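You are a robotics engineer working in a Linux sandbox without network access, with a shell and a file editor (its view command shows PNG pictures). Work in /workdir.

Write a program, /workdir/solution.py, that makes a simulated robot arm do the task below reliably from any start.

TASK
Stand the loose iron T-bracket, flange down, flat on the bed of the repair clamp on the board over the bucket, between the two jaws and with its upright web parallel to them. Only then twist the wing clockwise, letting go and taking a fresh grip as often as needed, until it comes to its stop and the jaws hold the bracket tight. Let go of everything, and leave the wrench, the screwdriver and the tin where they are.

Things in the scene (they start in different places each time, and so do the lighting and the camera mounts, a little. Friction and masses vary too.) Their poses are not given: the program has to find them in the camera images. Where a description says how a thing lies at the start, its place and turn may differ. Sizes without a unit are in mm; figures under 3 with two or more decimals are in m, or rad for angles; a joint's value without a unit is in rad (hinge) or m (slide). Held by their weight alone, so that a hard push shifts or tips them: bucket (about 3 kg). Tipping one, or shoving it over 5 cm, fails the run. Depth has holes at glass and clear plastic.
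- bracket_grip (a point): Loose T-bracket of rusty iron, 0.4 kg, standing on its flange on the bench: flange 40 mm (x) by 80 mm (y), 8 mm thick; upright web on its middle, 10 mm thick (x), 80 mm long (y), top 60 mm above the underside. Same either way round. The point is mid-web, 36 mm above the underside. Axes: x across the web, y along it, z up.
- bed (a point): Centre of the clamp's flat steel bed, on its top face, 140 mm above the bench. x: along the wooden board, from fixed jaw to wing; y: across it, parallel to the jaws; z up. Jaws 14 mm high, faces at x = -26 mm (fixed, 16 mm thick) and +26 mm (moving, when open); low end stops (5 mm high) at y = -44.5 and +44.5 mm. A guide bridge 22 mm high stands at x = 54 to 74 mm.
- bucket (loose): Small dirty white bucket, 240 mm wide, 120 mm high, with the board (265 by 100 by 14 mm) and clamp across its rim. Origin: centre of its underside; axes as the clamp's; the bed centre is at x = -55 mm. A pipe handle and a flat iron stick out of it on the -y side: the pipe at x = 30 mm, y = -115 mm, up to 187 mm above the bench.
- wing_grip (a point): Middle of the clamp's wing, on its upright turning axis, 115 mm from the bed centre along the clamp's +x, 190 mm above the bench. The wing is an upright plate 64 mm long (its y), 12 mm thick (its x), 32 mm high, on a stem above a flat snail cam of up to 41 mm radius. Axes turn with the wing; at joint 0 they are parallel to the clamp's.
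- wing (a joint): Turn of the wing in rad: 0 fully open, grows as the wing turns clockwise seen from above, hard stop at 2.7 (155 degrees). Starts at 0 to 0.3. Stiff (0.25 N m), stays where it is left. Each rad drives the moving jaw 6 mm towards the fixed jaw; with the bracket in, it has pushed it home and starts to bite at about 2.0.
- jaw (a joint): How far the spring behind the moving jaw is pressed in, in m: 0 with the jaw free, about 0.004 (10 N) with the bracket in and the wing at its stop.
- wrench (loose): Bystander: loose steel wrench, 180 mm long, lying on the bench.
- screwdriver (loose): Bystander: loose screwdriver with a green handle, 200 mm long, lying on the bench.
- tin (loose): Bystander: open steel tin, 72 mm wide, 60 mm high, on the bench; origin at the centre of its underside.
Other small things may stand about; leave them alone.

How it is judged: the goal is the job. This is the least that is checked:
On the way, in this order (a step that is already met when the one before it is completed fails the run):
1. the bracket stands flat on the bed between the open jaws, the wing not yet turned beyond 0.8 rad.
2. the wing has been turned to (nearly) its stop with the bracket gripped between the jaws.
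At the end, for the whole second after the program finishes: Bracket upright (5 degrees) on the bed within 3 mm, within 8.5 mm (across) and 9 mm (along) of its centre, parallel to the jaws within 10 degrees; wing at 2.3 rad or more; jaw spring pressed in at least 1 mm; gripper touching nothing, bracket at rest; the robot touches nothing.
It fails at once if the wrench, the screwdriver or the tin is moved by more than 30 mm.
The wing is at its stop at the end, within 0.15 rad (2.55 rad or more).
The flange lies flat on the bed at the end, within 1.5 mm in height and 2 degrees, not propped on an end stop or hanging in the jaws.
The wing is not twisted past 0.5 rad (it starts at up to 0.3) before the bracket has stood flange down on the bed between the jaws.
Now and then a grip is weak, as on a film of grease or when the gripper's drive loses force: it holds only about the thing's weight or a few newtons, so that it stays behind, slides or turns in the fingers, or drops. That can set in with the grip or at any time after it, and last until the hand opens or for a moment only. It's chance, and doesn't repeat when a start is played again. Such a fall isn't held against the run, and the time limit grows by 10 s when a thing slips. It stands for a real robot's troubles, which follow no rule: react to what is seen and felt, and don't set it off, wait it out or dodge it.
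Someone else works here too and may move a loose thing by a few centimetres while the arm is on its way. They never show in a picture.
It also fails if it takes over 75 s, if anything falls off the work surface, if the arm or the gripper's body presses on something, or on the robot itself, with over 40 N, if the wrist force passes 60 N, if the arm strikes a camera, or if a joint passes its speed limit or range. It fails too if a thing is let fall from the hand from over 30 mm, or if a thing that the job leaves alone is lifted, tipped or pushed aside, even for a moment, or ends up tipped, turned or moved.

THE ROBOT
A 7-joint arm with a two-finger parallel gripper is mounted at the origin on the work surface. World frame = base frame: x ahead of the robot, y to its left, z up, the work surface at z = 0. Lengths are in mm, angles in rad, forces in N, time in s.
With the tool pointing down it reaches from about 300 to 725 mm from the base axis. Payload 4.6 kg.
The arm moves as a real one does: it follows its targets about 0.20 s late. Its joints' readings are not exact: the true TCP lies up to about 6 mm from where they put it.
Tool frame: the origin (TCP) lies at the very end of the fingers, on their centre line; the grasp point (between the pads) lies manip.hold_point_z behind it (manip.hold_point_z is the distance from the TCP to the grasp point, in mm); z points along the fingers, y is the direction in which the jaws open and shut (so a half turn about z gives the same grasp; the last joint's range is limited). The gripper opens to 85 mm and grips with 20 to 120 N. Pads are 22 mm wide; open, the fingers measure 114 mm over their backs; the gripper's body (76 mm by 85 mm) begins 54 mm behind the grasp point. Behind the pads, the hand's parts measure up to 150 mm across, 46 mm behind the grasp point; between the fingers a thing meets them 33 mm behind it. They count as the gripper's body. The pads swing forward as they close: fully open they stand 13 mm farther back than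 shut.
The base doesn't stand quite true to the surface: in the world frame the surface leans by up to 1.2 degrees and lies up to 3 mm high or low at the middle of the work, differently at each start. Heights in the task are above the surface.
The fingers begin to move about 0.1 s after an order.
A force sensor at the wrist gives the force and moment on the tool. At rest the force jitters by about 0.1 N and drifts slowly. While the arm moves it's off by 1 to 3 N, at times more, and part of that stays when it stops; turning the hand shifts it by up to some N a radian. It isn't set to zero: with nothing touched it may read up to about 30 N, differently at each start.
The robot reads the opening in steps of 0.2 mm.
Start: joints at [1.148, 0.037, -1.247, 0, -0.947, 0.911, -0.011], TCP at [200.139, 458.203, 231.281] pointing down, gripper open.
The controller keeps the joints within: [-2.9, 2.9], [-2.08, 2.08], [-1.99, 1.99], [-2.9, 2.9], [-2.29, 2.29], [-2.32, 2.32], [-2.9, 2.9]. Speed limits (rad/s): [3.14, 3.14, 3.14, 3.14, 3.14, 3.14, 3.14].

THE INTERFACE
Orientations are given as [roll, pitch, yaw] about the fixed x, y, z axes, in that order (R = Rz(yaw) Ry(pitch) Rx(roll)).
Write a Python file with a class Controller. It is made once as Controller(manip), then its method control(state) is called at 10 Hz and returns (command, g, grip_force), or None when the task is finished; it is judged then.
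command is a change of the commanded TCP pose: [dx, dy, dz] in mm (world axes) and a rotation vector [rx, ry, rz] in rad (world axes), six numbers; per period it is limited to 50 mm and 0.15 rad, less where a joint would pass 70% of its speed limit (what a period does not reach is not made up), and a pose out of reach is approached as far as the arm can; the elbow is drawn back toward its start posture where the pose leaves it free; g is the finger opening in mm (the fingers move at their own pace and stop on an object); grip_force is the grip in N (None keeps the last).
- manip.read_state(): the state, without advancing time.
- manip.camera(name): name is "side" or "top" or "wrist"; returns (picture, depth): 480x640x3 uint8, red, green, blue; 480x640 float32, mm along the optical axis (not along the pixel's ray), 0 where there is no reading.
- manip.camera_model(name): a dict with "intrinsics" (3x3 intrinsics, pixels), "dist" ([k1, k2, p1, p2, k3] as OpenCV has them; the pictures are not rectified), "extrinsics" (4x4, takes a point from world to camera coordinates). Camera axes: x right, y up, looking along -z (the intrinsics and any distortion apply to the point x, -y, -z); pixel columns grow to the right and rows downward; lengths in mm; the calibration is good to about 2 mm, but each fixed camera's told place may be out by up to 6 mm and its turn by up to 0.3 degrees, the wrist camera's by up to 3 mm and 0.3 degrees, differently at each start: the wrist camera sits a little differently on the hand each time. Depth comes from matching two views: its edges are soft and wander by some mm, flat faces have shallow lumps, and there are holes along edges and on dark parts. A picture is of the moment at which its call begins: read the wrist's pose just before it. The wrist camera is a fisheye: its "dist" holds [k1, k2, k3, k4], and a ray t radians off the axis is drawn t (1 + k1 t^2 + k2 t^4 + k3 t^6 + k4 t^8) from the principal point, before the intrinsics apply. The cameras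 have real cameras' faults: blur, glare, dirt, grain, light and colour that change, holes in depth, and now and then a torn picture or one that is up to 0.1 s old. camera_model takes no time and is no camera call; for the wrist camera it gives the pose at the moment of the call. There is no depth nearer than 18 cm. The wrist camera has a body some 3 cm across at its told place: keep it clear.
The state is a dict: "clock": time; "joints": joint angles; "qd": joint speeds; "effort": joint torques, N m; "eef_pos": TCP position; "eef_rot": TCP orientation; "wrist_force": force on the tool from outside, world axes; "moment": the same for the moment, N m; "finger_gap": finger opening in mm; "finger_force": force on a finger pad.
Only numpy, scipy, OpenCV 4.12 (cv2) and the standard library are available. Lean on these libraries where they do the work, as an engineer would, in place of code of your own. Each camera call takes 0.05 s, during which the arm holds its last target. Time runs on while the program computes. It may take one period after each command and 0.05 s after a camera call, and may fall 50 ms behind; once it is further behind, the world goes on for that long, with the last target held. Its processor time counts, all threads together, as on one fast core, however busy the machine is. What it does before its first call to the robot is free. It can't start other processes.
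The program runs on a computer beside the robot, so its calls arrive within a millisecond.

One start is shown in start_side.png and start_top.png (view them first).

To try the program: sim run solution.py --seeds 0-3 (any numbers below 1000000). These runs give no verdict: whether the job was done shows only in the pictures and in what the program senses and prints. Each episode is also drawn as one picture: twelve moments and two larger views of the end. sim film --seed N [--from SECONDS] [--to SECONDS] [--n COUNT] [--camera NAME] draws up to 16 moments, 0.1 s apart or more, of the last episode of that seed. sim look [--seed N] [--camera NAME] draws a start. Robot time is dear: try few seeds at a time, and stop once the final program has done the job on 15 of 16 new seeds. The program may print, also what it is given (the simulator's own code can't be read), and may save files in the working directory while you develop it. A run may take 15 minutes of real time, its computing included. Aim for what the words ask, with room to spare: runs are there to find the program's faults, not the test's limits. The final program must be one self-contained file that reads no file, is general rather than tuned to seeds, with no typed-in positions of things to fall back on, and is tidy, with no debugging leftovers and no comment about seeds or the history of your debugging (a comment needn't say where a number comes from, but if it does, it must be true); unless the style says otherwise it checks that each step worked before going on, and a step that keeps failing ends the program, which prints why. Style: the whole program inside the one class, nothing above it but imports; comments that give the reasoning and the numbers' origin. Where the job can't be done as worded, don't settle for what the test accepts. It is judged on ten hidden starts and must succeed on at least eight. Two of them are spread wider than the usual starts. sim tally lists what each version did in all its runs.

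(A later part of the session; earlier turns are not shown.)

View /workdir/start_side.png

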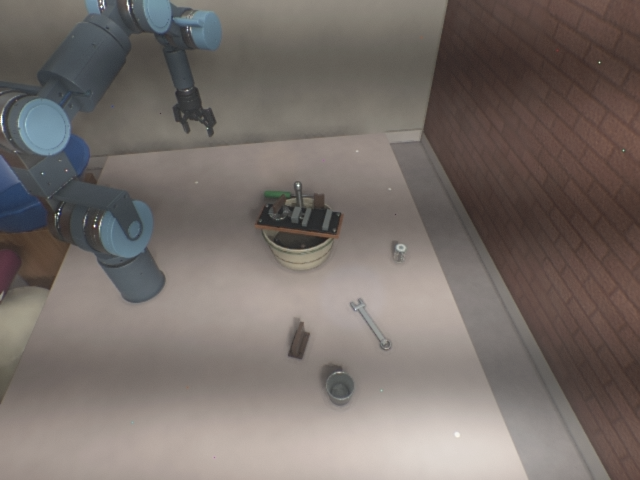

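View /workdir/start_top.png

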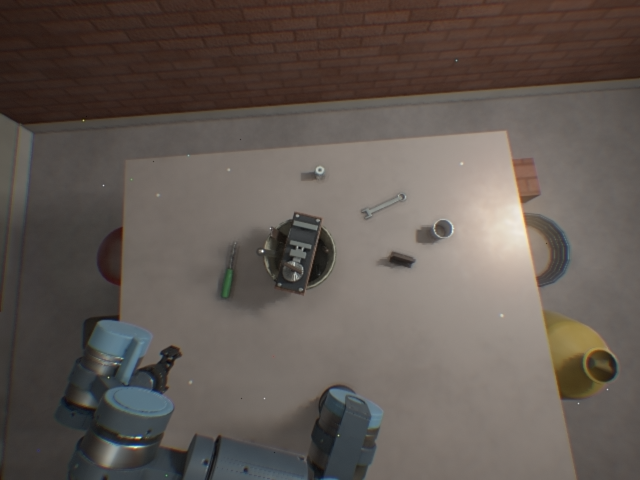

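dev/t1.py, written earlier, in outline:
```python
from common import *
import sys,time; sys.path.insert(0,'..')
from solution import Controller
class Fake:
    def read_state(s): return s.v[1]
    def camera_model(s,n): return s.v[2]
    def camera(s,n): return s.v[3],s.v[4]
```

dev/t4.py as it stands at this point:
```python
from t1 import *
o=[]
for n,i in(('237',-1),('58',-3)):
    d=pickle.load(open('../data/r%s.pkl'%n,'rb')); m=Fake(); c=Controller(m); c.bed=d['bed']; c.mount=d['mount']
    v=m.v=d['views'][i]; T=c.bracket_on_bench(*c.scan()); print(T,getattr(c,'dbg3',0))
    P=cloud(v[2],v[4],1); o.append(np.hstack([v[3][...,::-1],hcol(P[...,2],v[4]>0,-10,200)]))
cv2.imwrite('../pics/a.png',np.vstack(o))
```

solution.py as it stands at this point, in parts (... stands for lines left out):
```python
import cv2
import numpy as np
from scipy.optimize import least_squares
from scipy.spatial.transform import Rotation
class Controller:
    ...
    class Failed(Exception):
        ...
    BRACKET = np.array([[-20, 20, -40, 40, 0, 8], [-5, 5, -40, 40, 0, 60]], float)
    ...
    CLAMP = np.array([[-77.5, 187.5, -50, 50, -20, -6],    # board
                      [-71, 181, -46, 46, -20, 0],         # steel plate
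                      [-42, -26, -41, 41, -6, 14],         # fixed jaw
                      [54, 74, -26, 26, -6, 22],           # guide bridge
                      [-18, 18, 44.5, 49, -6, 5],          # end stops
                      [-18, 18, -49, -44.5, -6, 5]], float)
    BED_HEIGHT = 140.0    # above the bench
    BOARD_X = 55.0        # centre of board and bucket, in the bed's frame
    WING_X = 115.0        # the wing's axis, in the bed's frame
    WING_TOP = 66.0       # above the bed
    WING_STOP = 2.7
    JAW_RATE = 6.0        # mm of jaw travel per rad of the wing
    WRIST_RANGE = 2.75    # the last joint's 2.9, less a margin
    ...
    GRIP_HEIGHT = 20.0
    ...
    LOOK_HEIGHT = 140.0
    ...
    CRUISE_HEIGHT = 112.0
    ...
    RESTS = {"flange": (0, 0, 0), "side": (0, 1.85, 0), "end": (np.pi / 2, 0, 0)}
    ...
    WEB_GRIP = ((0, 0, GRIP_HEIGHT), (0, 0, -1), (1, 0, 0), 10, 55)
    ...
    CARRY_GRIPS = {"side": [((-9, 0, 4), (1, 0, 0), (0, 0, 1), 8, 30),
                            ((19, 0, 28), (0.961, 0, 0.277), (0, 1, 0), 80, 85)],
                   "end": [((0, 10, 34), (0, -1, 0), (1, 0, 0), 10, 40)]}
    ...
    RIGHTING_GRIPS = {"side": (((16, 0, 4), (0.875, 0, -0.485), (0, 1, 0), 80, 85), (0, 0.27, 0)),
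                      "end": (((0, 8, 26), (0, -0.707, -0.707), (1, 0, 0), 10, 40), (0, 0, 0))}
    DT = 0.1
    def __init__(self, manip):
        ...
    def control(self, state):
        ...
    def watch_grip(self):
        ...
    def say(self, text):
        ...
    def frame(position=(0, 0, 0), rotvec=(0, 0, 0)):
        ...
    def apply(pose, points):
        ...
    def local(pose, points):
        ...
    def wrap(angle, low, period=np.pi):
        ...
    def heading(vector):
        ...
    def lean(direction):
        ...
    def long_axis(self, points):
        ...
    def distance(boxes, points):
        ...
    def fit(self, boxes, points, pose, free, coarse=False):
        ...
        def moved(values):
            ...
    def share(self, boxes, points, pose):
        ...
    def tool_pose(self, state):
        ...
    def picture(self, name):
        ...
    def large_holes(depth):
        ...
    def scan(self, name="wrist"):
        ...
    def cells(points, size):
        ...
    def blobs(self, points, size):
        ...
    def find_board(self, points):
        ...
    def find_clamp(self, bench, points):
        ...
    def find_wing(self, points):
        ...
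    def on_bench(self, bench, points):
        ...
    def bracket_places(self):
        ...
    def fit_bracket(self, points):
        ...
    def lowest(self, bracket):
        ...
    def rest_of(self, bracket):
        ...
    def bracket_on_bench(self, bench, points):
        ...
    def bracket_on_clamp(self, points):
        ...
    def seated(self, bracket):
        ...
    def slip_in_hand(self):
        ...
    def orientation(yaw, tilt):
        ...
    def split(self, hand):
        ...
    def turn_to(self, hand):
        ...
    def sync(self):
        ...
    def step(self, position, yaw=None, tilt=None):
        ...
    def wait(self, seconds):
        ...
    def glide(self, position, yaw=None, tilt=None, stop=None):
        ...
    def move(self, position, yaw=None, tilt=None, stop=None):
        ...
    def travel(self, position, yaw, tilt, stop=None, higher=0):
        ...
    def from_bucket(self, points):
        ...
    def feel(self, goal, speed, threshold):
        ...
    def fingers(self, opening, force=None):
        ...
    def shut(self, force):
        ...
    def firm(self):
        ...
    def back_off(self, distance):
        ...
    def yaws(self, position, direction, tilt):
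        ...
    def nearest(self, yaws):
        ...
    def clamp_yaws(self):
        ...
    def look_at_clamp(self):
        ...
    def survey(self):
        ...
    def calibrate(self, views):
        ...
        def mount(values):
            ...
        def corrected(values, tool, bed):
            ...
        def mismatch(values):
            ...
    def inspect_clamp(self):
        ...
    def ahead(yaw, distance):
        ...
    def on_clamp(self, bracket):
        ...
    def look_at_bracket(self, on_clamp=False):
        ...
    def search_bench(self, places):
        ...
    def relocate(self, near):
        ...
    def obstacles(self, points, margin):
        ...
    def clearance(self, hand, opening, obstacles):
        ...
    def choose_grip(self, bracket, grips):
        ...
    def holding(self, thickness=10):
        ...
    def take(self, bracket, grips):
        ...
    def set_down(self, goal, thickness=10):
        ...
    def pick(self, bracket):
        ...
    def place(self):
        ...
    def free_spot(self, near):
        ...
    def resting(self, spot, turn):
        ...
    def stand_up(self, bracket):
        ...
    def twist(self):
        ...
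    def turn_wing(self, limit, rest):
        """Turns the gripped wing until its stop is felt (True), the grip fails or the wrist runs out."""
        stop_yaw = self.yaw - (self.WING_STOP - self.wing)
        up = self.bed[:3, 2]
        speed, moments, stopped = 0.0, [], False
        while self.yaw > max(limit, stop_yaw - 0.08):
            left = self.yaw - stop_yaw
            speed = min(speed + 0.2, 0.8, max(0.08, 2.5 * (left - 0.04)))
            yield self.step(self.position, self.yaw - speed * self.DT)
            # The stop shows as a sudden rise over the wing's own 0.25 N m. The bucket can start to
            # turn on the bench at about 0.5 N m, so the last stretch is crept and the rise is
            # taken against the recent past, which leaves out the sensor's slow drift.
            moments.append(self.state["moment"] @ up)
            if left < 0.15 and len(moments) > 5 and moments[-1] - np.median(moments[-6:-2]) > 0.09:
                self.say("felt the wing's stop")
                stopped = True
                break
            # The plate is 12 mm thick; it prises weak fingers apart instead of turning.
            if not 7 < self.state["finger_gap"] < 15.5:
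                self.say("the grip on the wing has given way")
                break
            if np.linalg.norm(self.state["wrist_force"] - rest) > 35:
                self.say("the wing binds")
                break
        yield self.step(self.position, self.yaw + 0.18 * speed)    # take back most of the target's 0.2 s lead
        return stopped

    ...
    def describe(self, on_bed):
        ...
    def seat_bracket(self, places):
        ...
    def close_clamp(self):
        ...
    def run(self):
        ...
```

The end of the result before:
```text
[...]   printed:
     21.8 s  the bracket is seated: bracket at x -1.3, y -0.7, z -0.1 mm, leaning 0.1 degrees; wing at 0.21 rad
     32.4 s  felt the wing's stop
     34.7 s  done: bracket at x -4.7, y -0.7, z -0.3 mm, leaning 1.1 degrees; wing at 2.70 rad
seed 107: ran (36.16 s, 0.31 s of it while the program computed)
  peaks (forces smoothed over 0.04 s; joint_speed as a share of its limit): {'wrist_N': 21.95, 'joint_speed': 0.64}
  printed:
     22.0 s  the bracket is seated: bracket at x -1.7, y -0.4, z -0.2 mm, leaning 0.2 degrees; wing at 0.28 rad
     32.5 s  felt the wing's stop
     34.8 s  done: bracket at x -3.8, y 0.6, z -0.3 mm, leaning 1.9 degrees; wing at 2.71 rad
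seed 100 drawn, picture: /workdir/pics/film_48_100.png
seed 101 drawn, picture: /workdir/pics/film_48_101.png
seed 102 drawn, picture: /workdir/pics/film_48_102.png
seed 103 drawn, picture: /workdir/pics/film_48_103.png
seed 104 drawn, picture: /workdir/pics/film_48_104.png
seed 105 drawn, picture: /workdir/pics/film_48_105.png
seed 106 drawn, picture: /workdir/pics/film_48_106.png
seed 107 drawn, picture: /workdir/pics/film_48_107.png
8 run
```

```bash
cd /workdir; sim film --seed 107 --from 34 --to 36 --n 2 --camera wrist; cd dev; cat > t5.py <<'E'
from t1 import *
for f in sorted(glob.glob('../data/r*.pkl')):
    try: d=pickle.load(open(f,'rb'))
    except Exception: continue
    L=d['log']; mz=np.array([s['moment'][2] for s in L]); g=[i for i,s in enumerate(L) if s['g']==0 and 10.4<s['finger_gap']<12 and s['finger_force']>60]
    if g: print(f,'rise',np.array([mz[i]-np.median(mz[i-5:i-1]) for i in g[-22:]]))
    if 'views' not in d or not g: continue
    m=Fake(); c=Controller(m); c.bed=d['bed']; c.mount=d['mount']; m.v=d['views'][-1]
    b,p=c.scan(); bed=c.find_clamp(b,p); q=c.local(np.linalg.inv(b)@bed,p); c.wing=c.find_wing(q); T=c.bracket_on_clamp(q)
    x,y,z=q.T; top=q[(abs(x+6)<9)&(abs(y)<35)&(z>56)]; fl=q[(x>3)&(x<10)&(abs(y)<30)&(z<13)]
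    print('   fit x %.1f roll %.1f | web top x %.1f z %.1f, flange top z %.1f'%(T[0,3],np.degrees(np.arcsin(T[2,0])),top[:,0].mean(),np.median(top[:,2]),np.median(fl[:,2])))
E
python3 t5.py
```

View /workdir/pics/film_48_102.png

```text
picture: /workdir/pics/part_4_107.png
../data/r1778.pkl rise [0.07 0.08 0.07 0.05 0.04 0.02 0.01 0.02 0.01 0.   0.01 0.01 0.01 0.01 0.01 0.   0.   0.   0.   0.01 0.18 0.19]
   fit x -4.9 roll 0.9 | web top x -4.4 z 59.5, flange top z 8.1
../data/r237.pkl rise [0.04 0.06 0.05 0.06 0.04 0.04 0.03 0.02 0.01 0.01 0.   0.   0.01 0.01 0.02 0.01 0.01 0.01 0.01 0.   0.27 0.25]
   fit x -6.3 roll -0.2 | web top x -4.9 z 59.7, flange top z 8.0
../data/r364.pkl rise [-0.21 -0.19 -0.18 -0.17 -0.16 -0.14 -0.11 -0.08 -0.07 -0.06 -0.03 -0.01 -0.01 -0.01 -0.01 -0.02 -0.02 -0.02 -0.01  0.01  0.19  0.23]
   fit x -5.3 roll 1.4 | web top x -5.0 z 59.1, flange top z 8.1
../data/r426.pkl rise [ 0.03  0.03  0.05  0.04  0.02  0.02  0.02  0.01  0.01 -0.01  0.01  0.    0.    0.    0.    0.    0.01  0.    0.01  0.08  0.22  0.17]
../data/r58.pkl rise [ 0.03  0.02  0.03  0.01  0.01  0.01  0.   -0.    0.01 -0.   -0.   -0.    0.01  0.    0.01  0.01 -0.   -0.01  0.    0.    0.21  0.15]
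   fit x -4.8 roll 0.7 | web top x -4.3 z 59.8, flange top z 8.0
../data/r720.pkl rise [-0.21 -0.21 -0.18  0.48  0.25  0.03]
   fit x -5.8 roll 0.5 | web top x -5.0 z 59.5, flange top z 8.1
../data/r785.pkl rise [-0.19 -0.19 -0.15  0.36]
   fit x -5.7 roll 0.2 | web top x -4.7 z 59.5, flange top z 8.1
```

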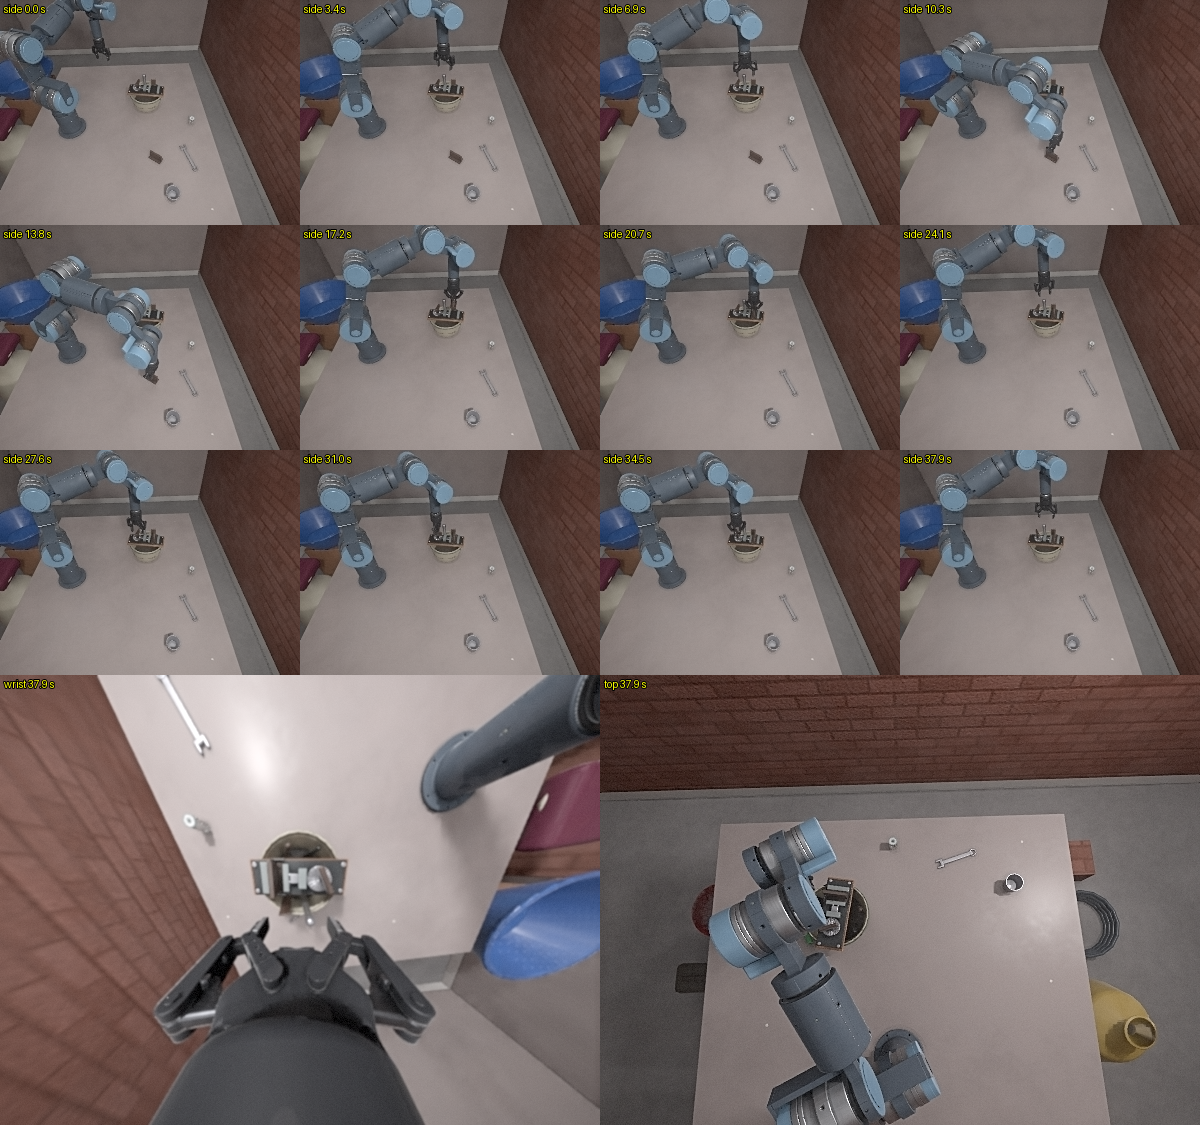

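```bash
cd /workdir; python3 - <<'E'
s=open('solution.py').read()
i=s.index("            # The stop shows as"); j=s.index('                self.say("felt the wing')
s=s[:i]+'''            # The stop shows as a sudden rise over the wing's own 0.25 N m. The bucket can start to
            # turn on the bench at about 0.5 N m, so the last stretch is crept. The sensor's zero
            # shifts as the hand turns, but while creeping only by 0.02 N m over these few periods.
            moments.append(self.state["moment"] @ up)
            if left < 0.04 and len(moments) > 5 and moments[-1] - np.median(moments[-6:-2]) > 0.06:
'''+s[j:]
open('solution.py','w').write(s)
E
sim run solution.py --seeds 200-207
```

```text
seed 200: ran (36.48 s, 0.12 s of it while the program computed)
  peaks (forces smoothed over 0.04 s; joint_speed as a share of its limit): {'wrist_N': 20.25, 'joint_speed': 0.64}
  printed:
     22.3 s  the bracket is seated: bracket at x -1.6, y 1.0, z -0.3 mm, leaning 0.9 degrees; wing at 0.24 rad
     32.8 s  felt the wing's stop
     35.1 s  done: bracket at x -4.6, y 0.5, z -0.1 mm, leaning 0.8 degrees; wing at 2.69 rad
seed 201: ran (42.25 s, 0.2 s of it while the program computed)
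  peaks (forces smoothed over 0.04 s; joint_speed as a share of its limit): {'wrist_N': 33.49, 'joint_speed': 0.47}
  printed:
     12.9 s  the grip slackens: squeezing harder
     13.3 s  the bracket stayed behind
     27.8 s  the bracket is seated: bracket at x -1.0, y 0.2, z -0.1 mm, leaning 0.5 degrees; wing at 0.11 rad
     38.5 s  felt the wing's stop
     40.9 s  done: bracket at x -5.9, y -0.2, z -0.0 mm, leaning 0.5 degrees; wing at 2.69 rad
seed 202: ran (36.46 s, 0.11 s of it while the program computed)
  peaks (forces smoothed over 0.04 s; joint_speed as a share of its limit): {'wrist_N': 22.43, 'joint_speed': 0.47}
  printed:
     22.2 s  the bracket is seated: bracket at x -1.6, y -1.1, z -0.5 mm, leaning 0.8 degrees; wing at 0.19 rad
     32.8 s  felt the wing's stop
     35.1 s  done: bracket at x -4.2, y -1.1, z -0.4 mm, leaning 0.6 degrees; wing at 2.70 rad
seed 203: ran (37.36 s, 0.16 s of it while the program computed)
  peaks (forces smoothed over 0.04 s; joint_speed as a share of its limit): {'wrist_N': 26.4, 'joint_speed': 0.46}; upsets: ['bracket was moved 23 mm at 9.5 s']
  printed:
     23.1 s  the bracket is seated: bracket at x -1.3, y -1.3, z -0.3 mm, leaning 0.6 degrees; wing at 0.19 rad
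     33.7 s  felt the wing's stop
     36.0 s  done: bracket at x -5.3, y -1.0, z -0.3 mm, leaning 0.5 degrees; wing at 2.70 rad
seed 204: ran (36.69 s, 0.24 s of it while the program computed)
  peaks (forces smoothed over 0.04 s; joint_speed as a share of its limit): {'wrist_N': 22.42, 'joint_speed': 0.45}
  printed:
     22.0 s  the bracket is seated: bracket at x -0.5, y -1.5, z -0.1 mm, leaning 0.4 degrees; wing at 0.05 rad
     33.0 s  felt the wing's stop
     35.3 s  done: bracket at x -5.1, y -1.2, z -0.2 mm, leaning 1.0 degrees; wing at 2.70 rad
seed 205: ran (36.32 s, 0.12 s of it while the program computed)
  peaks (forces smoothed over 0.04 s; joint_speed as a share of its limit): {'wrist_N': 28.27, 'joint_speed': 0.45}; upsets: ['bracket was moved 21 mm at 8.6 s']
  printed:
     22.1 s  the bracket is seated: bracket at x -1.1, y -1.3, z 0.1 mm, leaning 0.6 degrees; wing at 0.25 rad
     32.6 s  felt the wing's stop
     34.9 s  done: bracket at x -6.0, y -0.9, z 0.3 mm, leaning 0.1 degrees; wing at 2.70 rad
seed 206: ran (38.01 s, 0.21 s of it while the program computed)
  peaks (forces smoothed over 0.04 s; joint_speed as a share of its limit): {'wrist_N': 27.83, 'joint_speed': 0.45}; upsets: ['bracket was moved 22 mm at 9.4 s']
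  printed:
     23.2 s  the bracket is seated: bracket at x -0.9, y -1.2, z 0.0 mm, leaning 0.4 degrees; wing at 0.06 rad
     34.3 s  felt the wing's stop
     36.6 s  done: bracket at x -5.4, y -1.3, z -0.2 mm, leaning 0.9 degrees; wing at 2.70 rad
seed 207: ran (36.29 s, 0.24 s of it while the program computed)
  peaks (forces smoothed over 0.04 s; joint_speed as a share of its limit): {'wrist_N': 30.0, 'joint_speed': 0.46}; upsets: ['bracket was moved 16 mm at 7.8 s']
  printed:
     21.8 s  the bracket is seated: bracket at x -1.2, y -0.8, z -0.3 mm, leaning 0.1 degrees; wing at 0.16 rad
     32.6 s  felt the wing's stop
     34.9 s  done: bracket at x -4.8, y -0.9, z -0.2 mm, leaning 1.1 degrees; wing at 2.69 rad
seed 200 drawn, picture: /workdir/pics/film_56_200.png
seed 201 drawn, picture: /workdir/pics/film_56_201.png
seed 202 drawn, picture: /workdir/pics/film_56_202.png
seed 203 drawn, picture: /workdir/pics/film_56_203.png
seed 204 drawn, picture: /workdir/pics/film_56_204.png
seed 205 drawn, picture: /workdir/pics/film_56_205.png
seed 206 drawn, picture: /workdir/pics/film_56_206.png
seed 207 drawn, picture: /workdir/pics/film_56_207.png
8 run
```

```bash
cd /workdir; sim run solution.py --seeds 208-215
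```

```text
seed 208: ran (36.31 s, 0.16 s of it while the program computed)
  peaks (forces smoothed over 0.04 s; joint_speed as a share of its limit): {'wrist_N': 19.98, 'joint_speed': 0.63}
  printed:
     22.0 s  the bracket is seated: bracket at x -1.0, y -0.7, z -0.1 mm, leaning 0.2 degrees; wing at 0.18 rad
     32.6 s  felt the wing's stop
     34.9 s  done: bracket at x -5.1, y 0.0, z -0.0 mm, leaning 0.8 degrees; wing at 2.70 rad
seed 209: ran (36.45 s, 0.2 s of it while the program computed)
  peaks (forces smoothed over 0.04 s; joint_speed as a share of its limit): {'wrist_N': 30.54, 'joint_speed': 0.45}
  printed:
     21.9 s  the bracket is seated: bracket at x -0.7, y -2.2, z -0.2 mm, leaning 0.8 degrees; wing at 0.16 rad
     32.8 s  felt the wing's stop
     35.1 s  done: bracket at x -4.6, y -0.9, z -0.3 mm, leaning 0.8 degrees; wing at 2.70 rad
seed 210: ran (36.97 s, 0.17 s of it while the program computed)
  peaks (forces smoothed over 0.04 s; joint_speed as a share of its limit): {'wrist_N': 17.23, 'joint_speed': 0.46}; upsets: ['bracket was moved 23 mm at 9.0 s']
  printed:
     22.2 s  the bracket is seated: bracket at x 0.1, y -0.6, z -0.2 mm, leaning 0.8 degrees; wing at 0.03 rad
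     33.3 s  felt the wing's stop
     35.6 s  done: bracket at x -5.5, y -0.7, z -0.2 mm, leaning 0.7 degrees; wing at 2.70 rad
seed 211: ran (36.16 s, 0.16 s of it while the program computed)
  peaks (forces smoothed over 0.04 s; joint_speed as a share of its limit): {'wrist_N': 12.37, 'joint_speed': 0.6}; upsets: ['bracket was moved 22 mm at 8.8 s']
  printed:
     22.1 s  the bracket is seated: bracket at x -1.3, y -1.1, z -0.3 mm, leaning 0.4 degrees; wing at 0.28 rad
     32.5 s  felt the wing's stop
     34.8 s  done: bracket at x -5.2, y -0.9, z -0.2 mm, leaning 0.7 degrees; wing at 2.70 rad
seed 212: ran (36.18 s, 0.23 s of it while the program computed)
  peaks (forces smoothed over 0.04 s; joint_speed as a share of its limit): {'wrist_N': 21.35, 'joint_speed': 0.52}
  printed:
     22.0 s  the bracket is seated: bracket at x -1.5, y -0.8, z -0.1 mm, leaning 0.4 degrees; wing at 0.30 rad
     32.5 s  felt the wing's stop
     34.8 s  done: bracket at x -5.8, y 0.1, z -0.1 mm, leaning 0.6 degrees; wing at 2.70 rad
seed 213: ran (36.27 s, 0.12 s of it while the program computed)
  peaks (forces smoothed over 0.04 s; joint_speed as a share of its limit): {'wrist_N': 29.49, 'joint_speed': 0.58}
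  printed:
     22.2 s  the bracket is seated: bracket at x -1.2, y 0.1, z -0.0 mm, leaning 0.2 degrees; wing at 0.27 rad
     32.6 s  felt the wing's stop
     34.9 s  done: bracket at x -4.2, y -0.6, z -0.2 mm, leaning 1.6 degrees; wing at 2.71 rad
seed 214: ran (37.49 s, 0.19 s of it while the program computed)
  peaks (forces smoothed over 0.04 s; joint_speed as a share of its limit): {'wrist_N': 21.34, 'joint_speed': 0.46}; upsets: ['bracket was moved 24 mm at 9.2 s']
  printed:
     23.2 s  the bracket is seated: bracket at x -1.3, y -0.3, z 0.0 mm, leaning 0.1 degrees; wing at 0.17 rad
     33.8 s  felt the wing's stop
     36.1 s  done: bracket at x -5.5, y -0.9, z -0.0 mm, leaning 0.7 degrees; wing at 2.68 rad
seed 215: ran (37.37 s, 0.17 s of it while the program computed)
  peaks (forces smoothed over 0.04 s; joint_speed as a share of its limit): {'wrist_N': 27.77, 'joint_speed': 0.47}; upsets: ['bracket was moved 25 mm at 9.0 s']
  printed:
     23.1 s  the bracket is seated: bracket at x -0.1, y -0.3, z -0.2 mm, leaning 0.8 degrees; wing at 0.20 rad
     33.6 s  felt the wing's stop
     36.0 s  done: bracket at x -5.3, y -0.3, z 0.0 mm, leaning 0.4 degrees; wing at 2.69 rad
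seed 208 drawn, picture: /workdir/pics/film_64_208.png
seed 209 drawn, picture: /workdir/pics/film_64_209.png
seed 210 drawn, picture: /workdir/pics/film_64_210.png
seed 211 drawn, picture: /workdir/pics/film_64_211.png
seed 212 drawn, picture: /workdir/pics/film_64_212.png
seed 213 drawn, picture: /workdir/pics/film_64_213.png
seed 214 drawn, picture: /workdir/pics/film_64_214.png
seed 215 drawn, picture: /workdir/pics/film_64_215.png
8 run
```

```bash
cd /workdir; python3 - <<'E'
import cv2,numpy as np
t=[]
for s in range(200,216):
    im=cv2.imread('pics/film_%d_%d.png'%(56 if s<208 else 64,s))
    a=cv2.resize(im[820:940,220:380],None,fx=2,fy=2,interpolation=cv2.INTER_CUBIC)
    b=np.vstack([im[60:180,100:260],im[510:630,1000:1160]]); cv2.putText(a,str(s),(4,20),0,.7,(0,255,255),2); t.append(np.hstack([a,b]))
cv2.imwrite('pics/a.png',np.vstack([np.hstack(t[i:i+4]) for i in range(0,16,4)]))
E
sim tally | tail -30; grep -nE 'dbg|seed|open\(|pickle' solution.py; awk 'length>120' solution.py; wc -l solution.py
```

View /workdir/pics/a.png

```text
version 1, dev/grab.py: 6 runs, on seeds 0-5; peak wrist force 0 N, highest fall 0 mm, largest shift of a thing to be left alone 0 mm
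version 2, dev/views.py: 4 runs, on seeds 0-3; peak wrist force 1 N, highest fall 0 mm, largest shift of a thing to be left alone 0 mm
version 3, dev/wrap.py: 8 runs, on seeds 0-7; peak wrist force 28 N, highest fall 0 mm, largest shift of a thing to be left alone 0 mm
version 4, dev/f_drop.py: 4 runs, on seeds 0-3; peak wrist force 22 N, highest fall 193 mm, largest shift of a thing to be left alone 0 mm
version 5, dev/f_drop.py: 5 runs, on seeds 0-3; peak wrist force 45 N, highest fall 177 mm, largest shift of a thing to be left alone 0 mm
version 6, dev/f_drop.py: 5 runs, on seeds 0-1,3-4; peak wrist force 35 N, highest fall 202 mm, largest shift of a thing to be left alone 0 mm
version 7, dev/f_mis.py: 5 runs, on seeds 5-7; peak wrist force 34 N, highest fall 1 mm, largest shift of a thing to be left alone 0 mm
version 8, dev/f_end.py: 1 runs, on seeds 2; peak wrist force 29 N, highest fall 0 mm, largest shift of a thing to be left alone 0 mm
version 9, dev/f_mis.py: 2 runs, on seeds 6-7; peak wrist force 23 N, highest fall 0 mm, largest shift of a thing to be left alone 0 mm
version 10, solution.py: 8 runs, on seeds 100-107; peak wrist force 32 N, highest fall 0 mm, largest shift of a thing to be left alone 0 mm
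version 11, solution.py as it stands: 16 runs, on seeds 200-215; peak wrist force 34 N, highest fall 0 mm, largest shift of a thing to be left alone 0 mm
1030 solution.py
```

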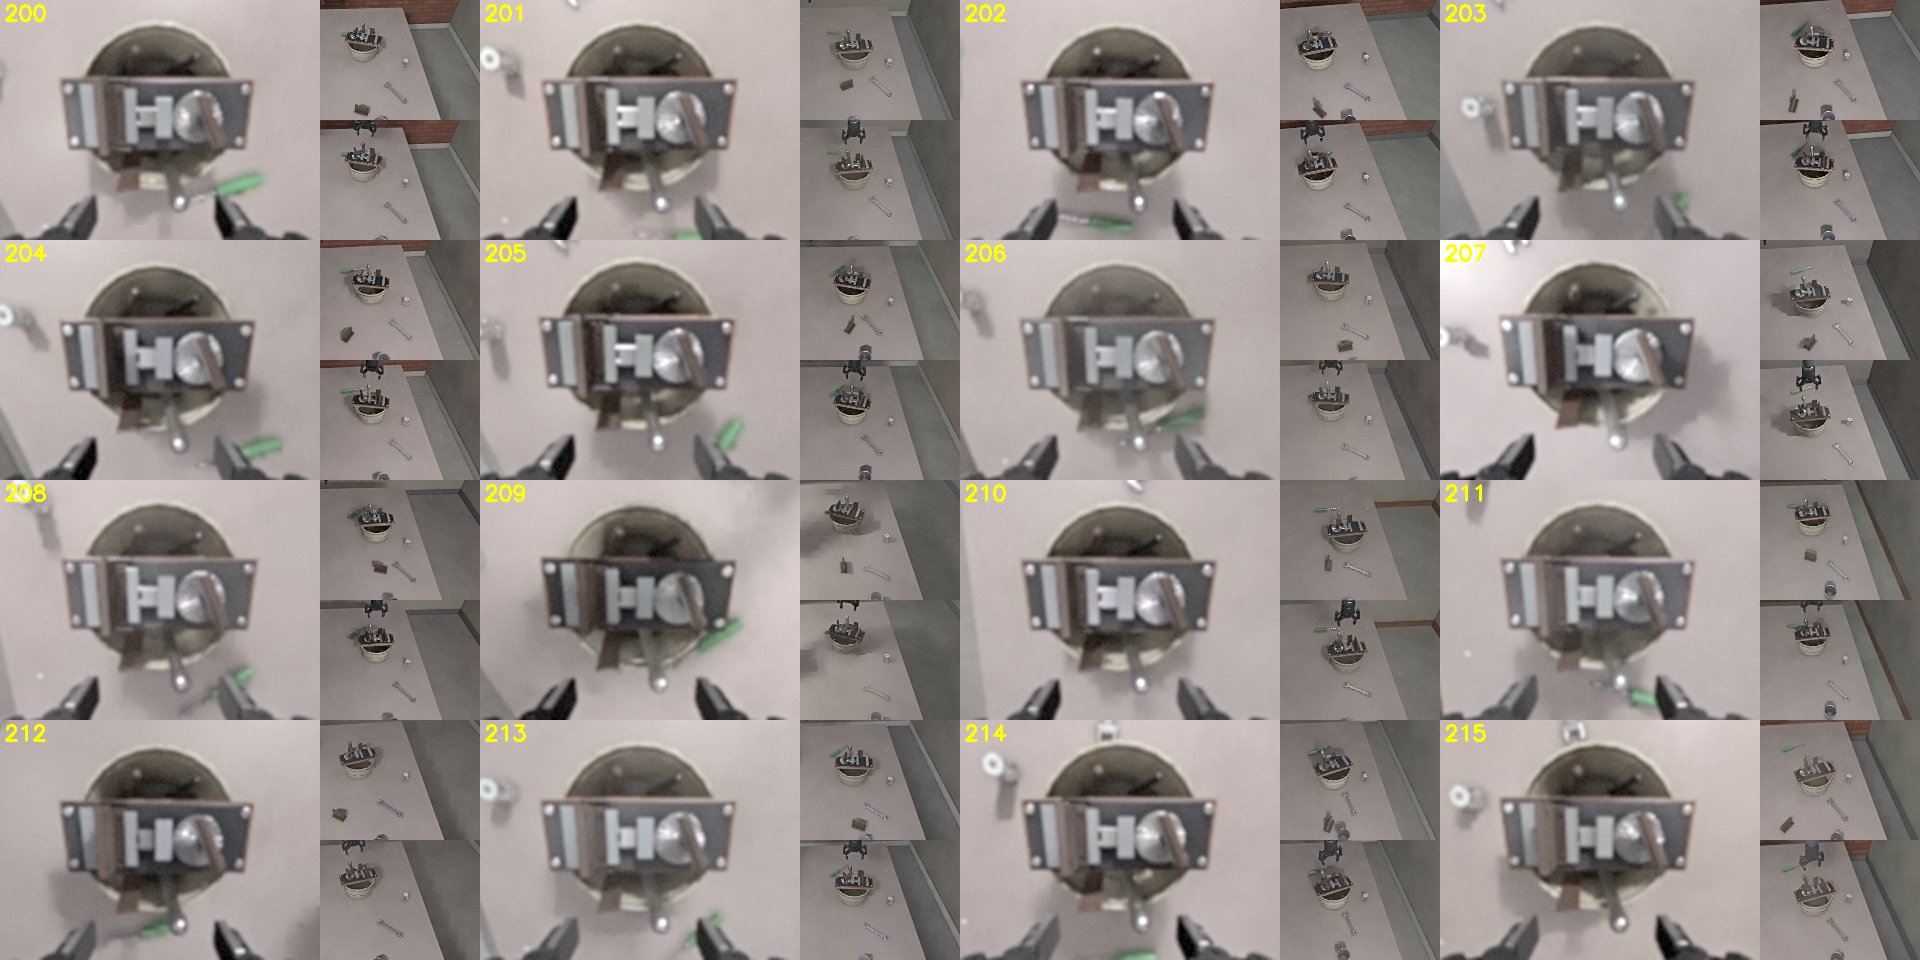

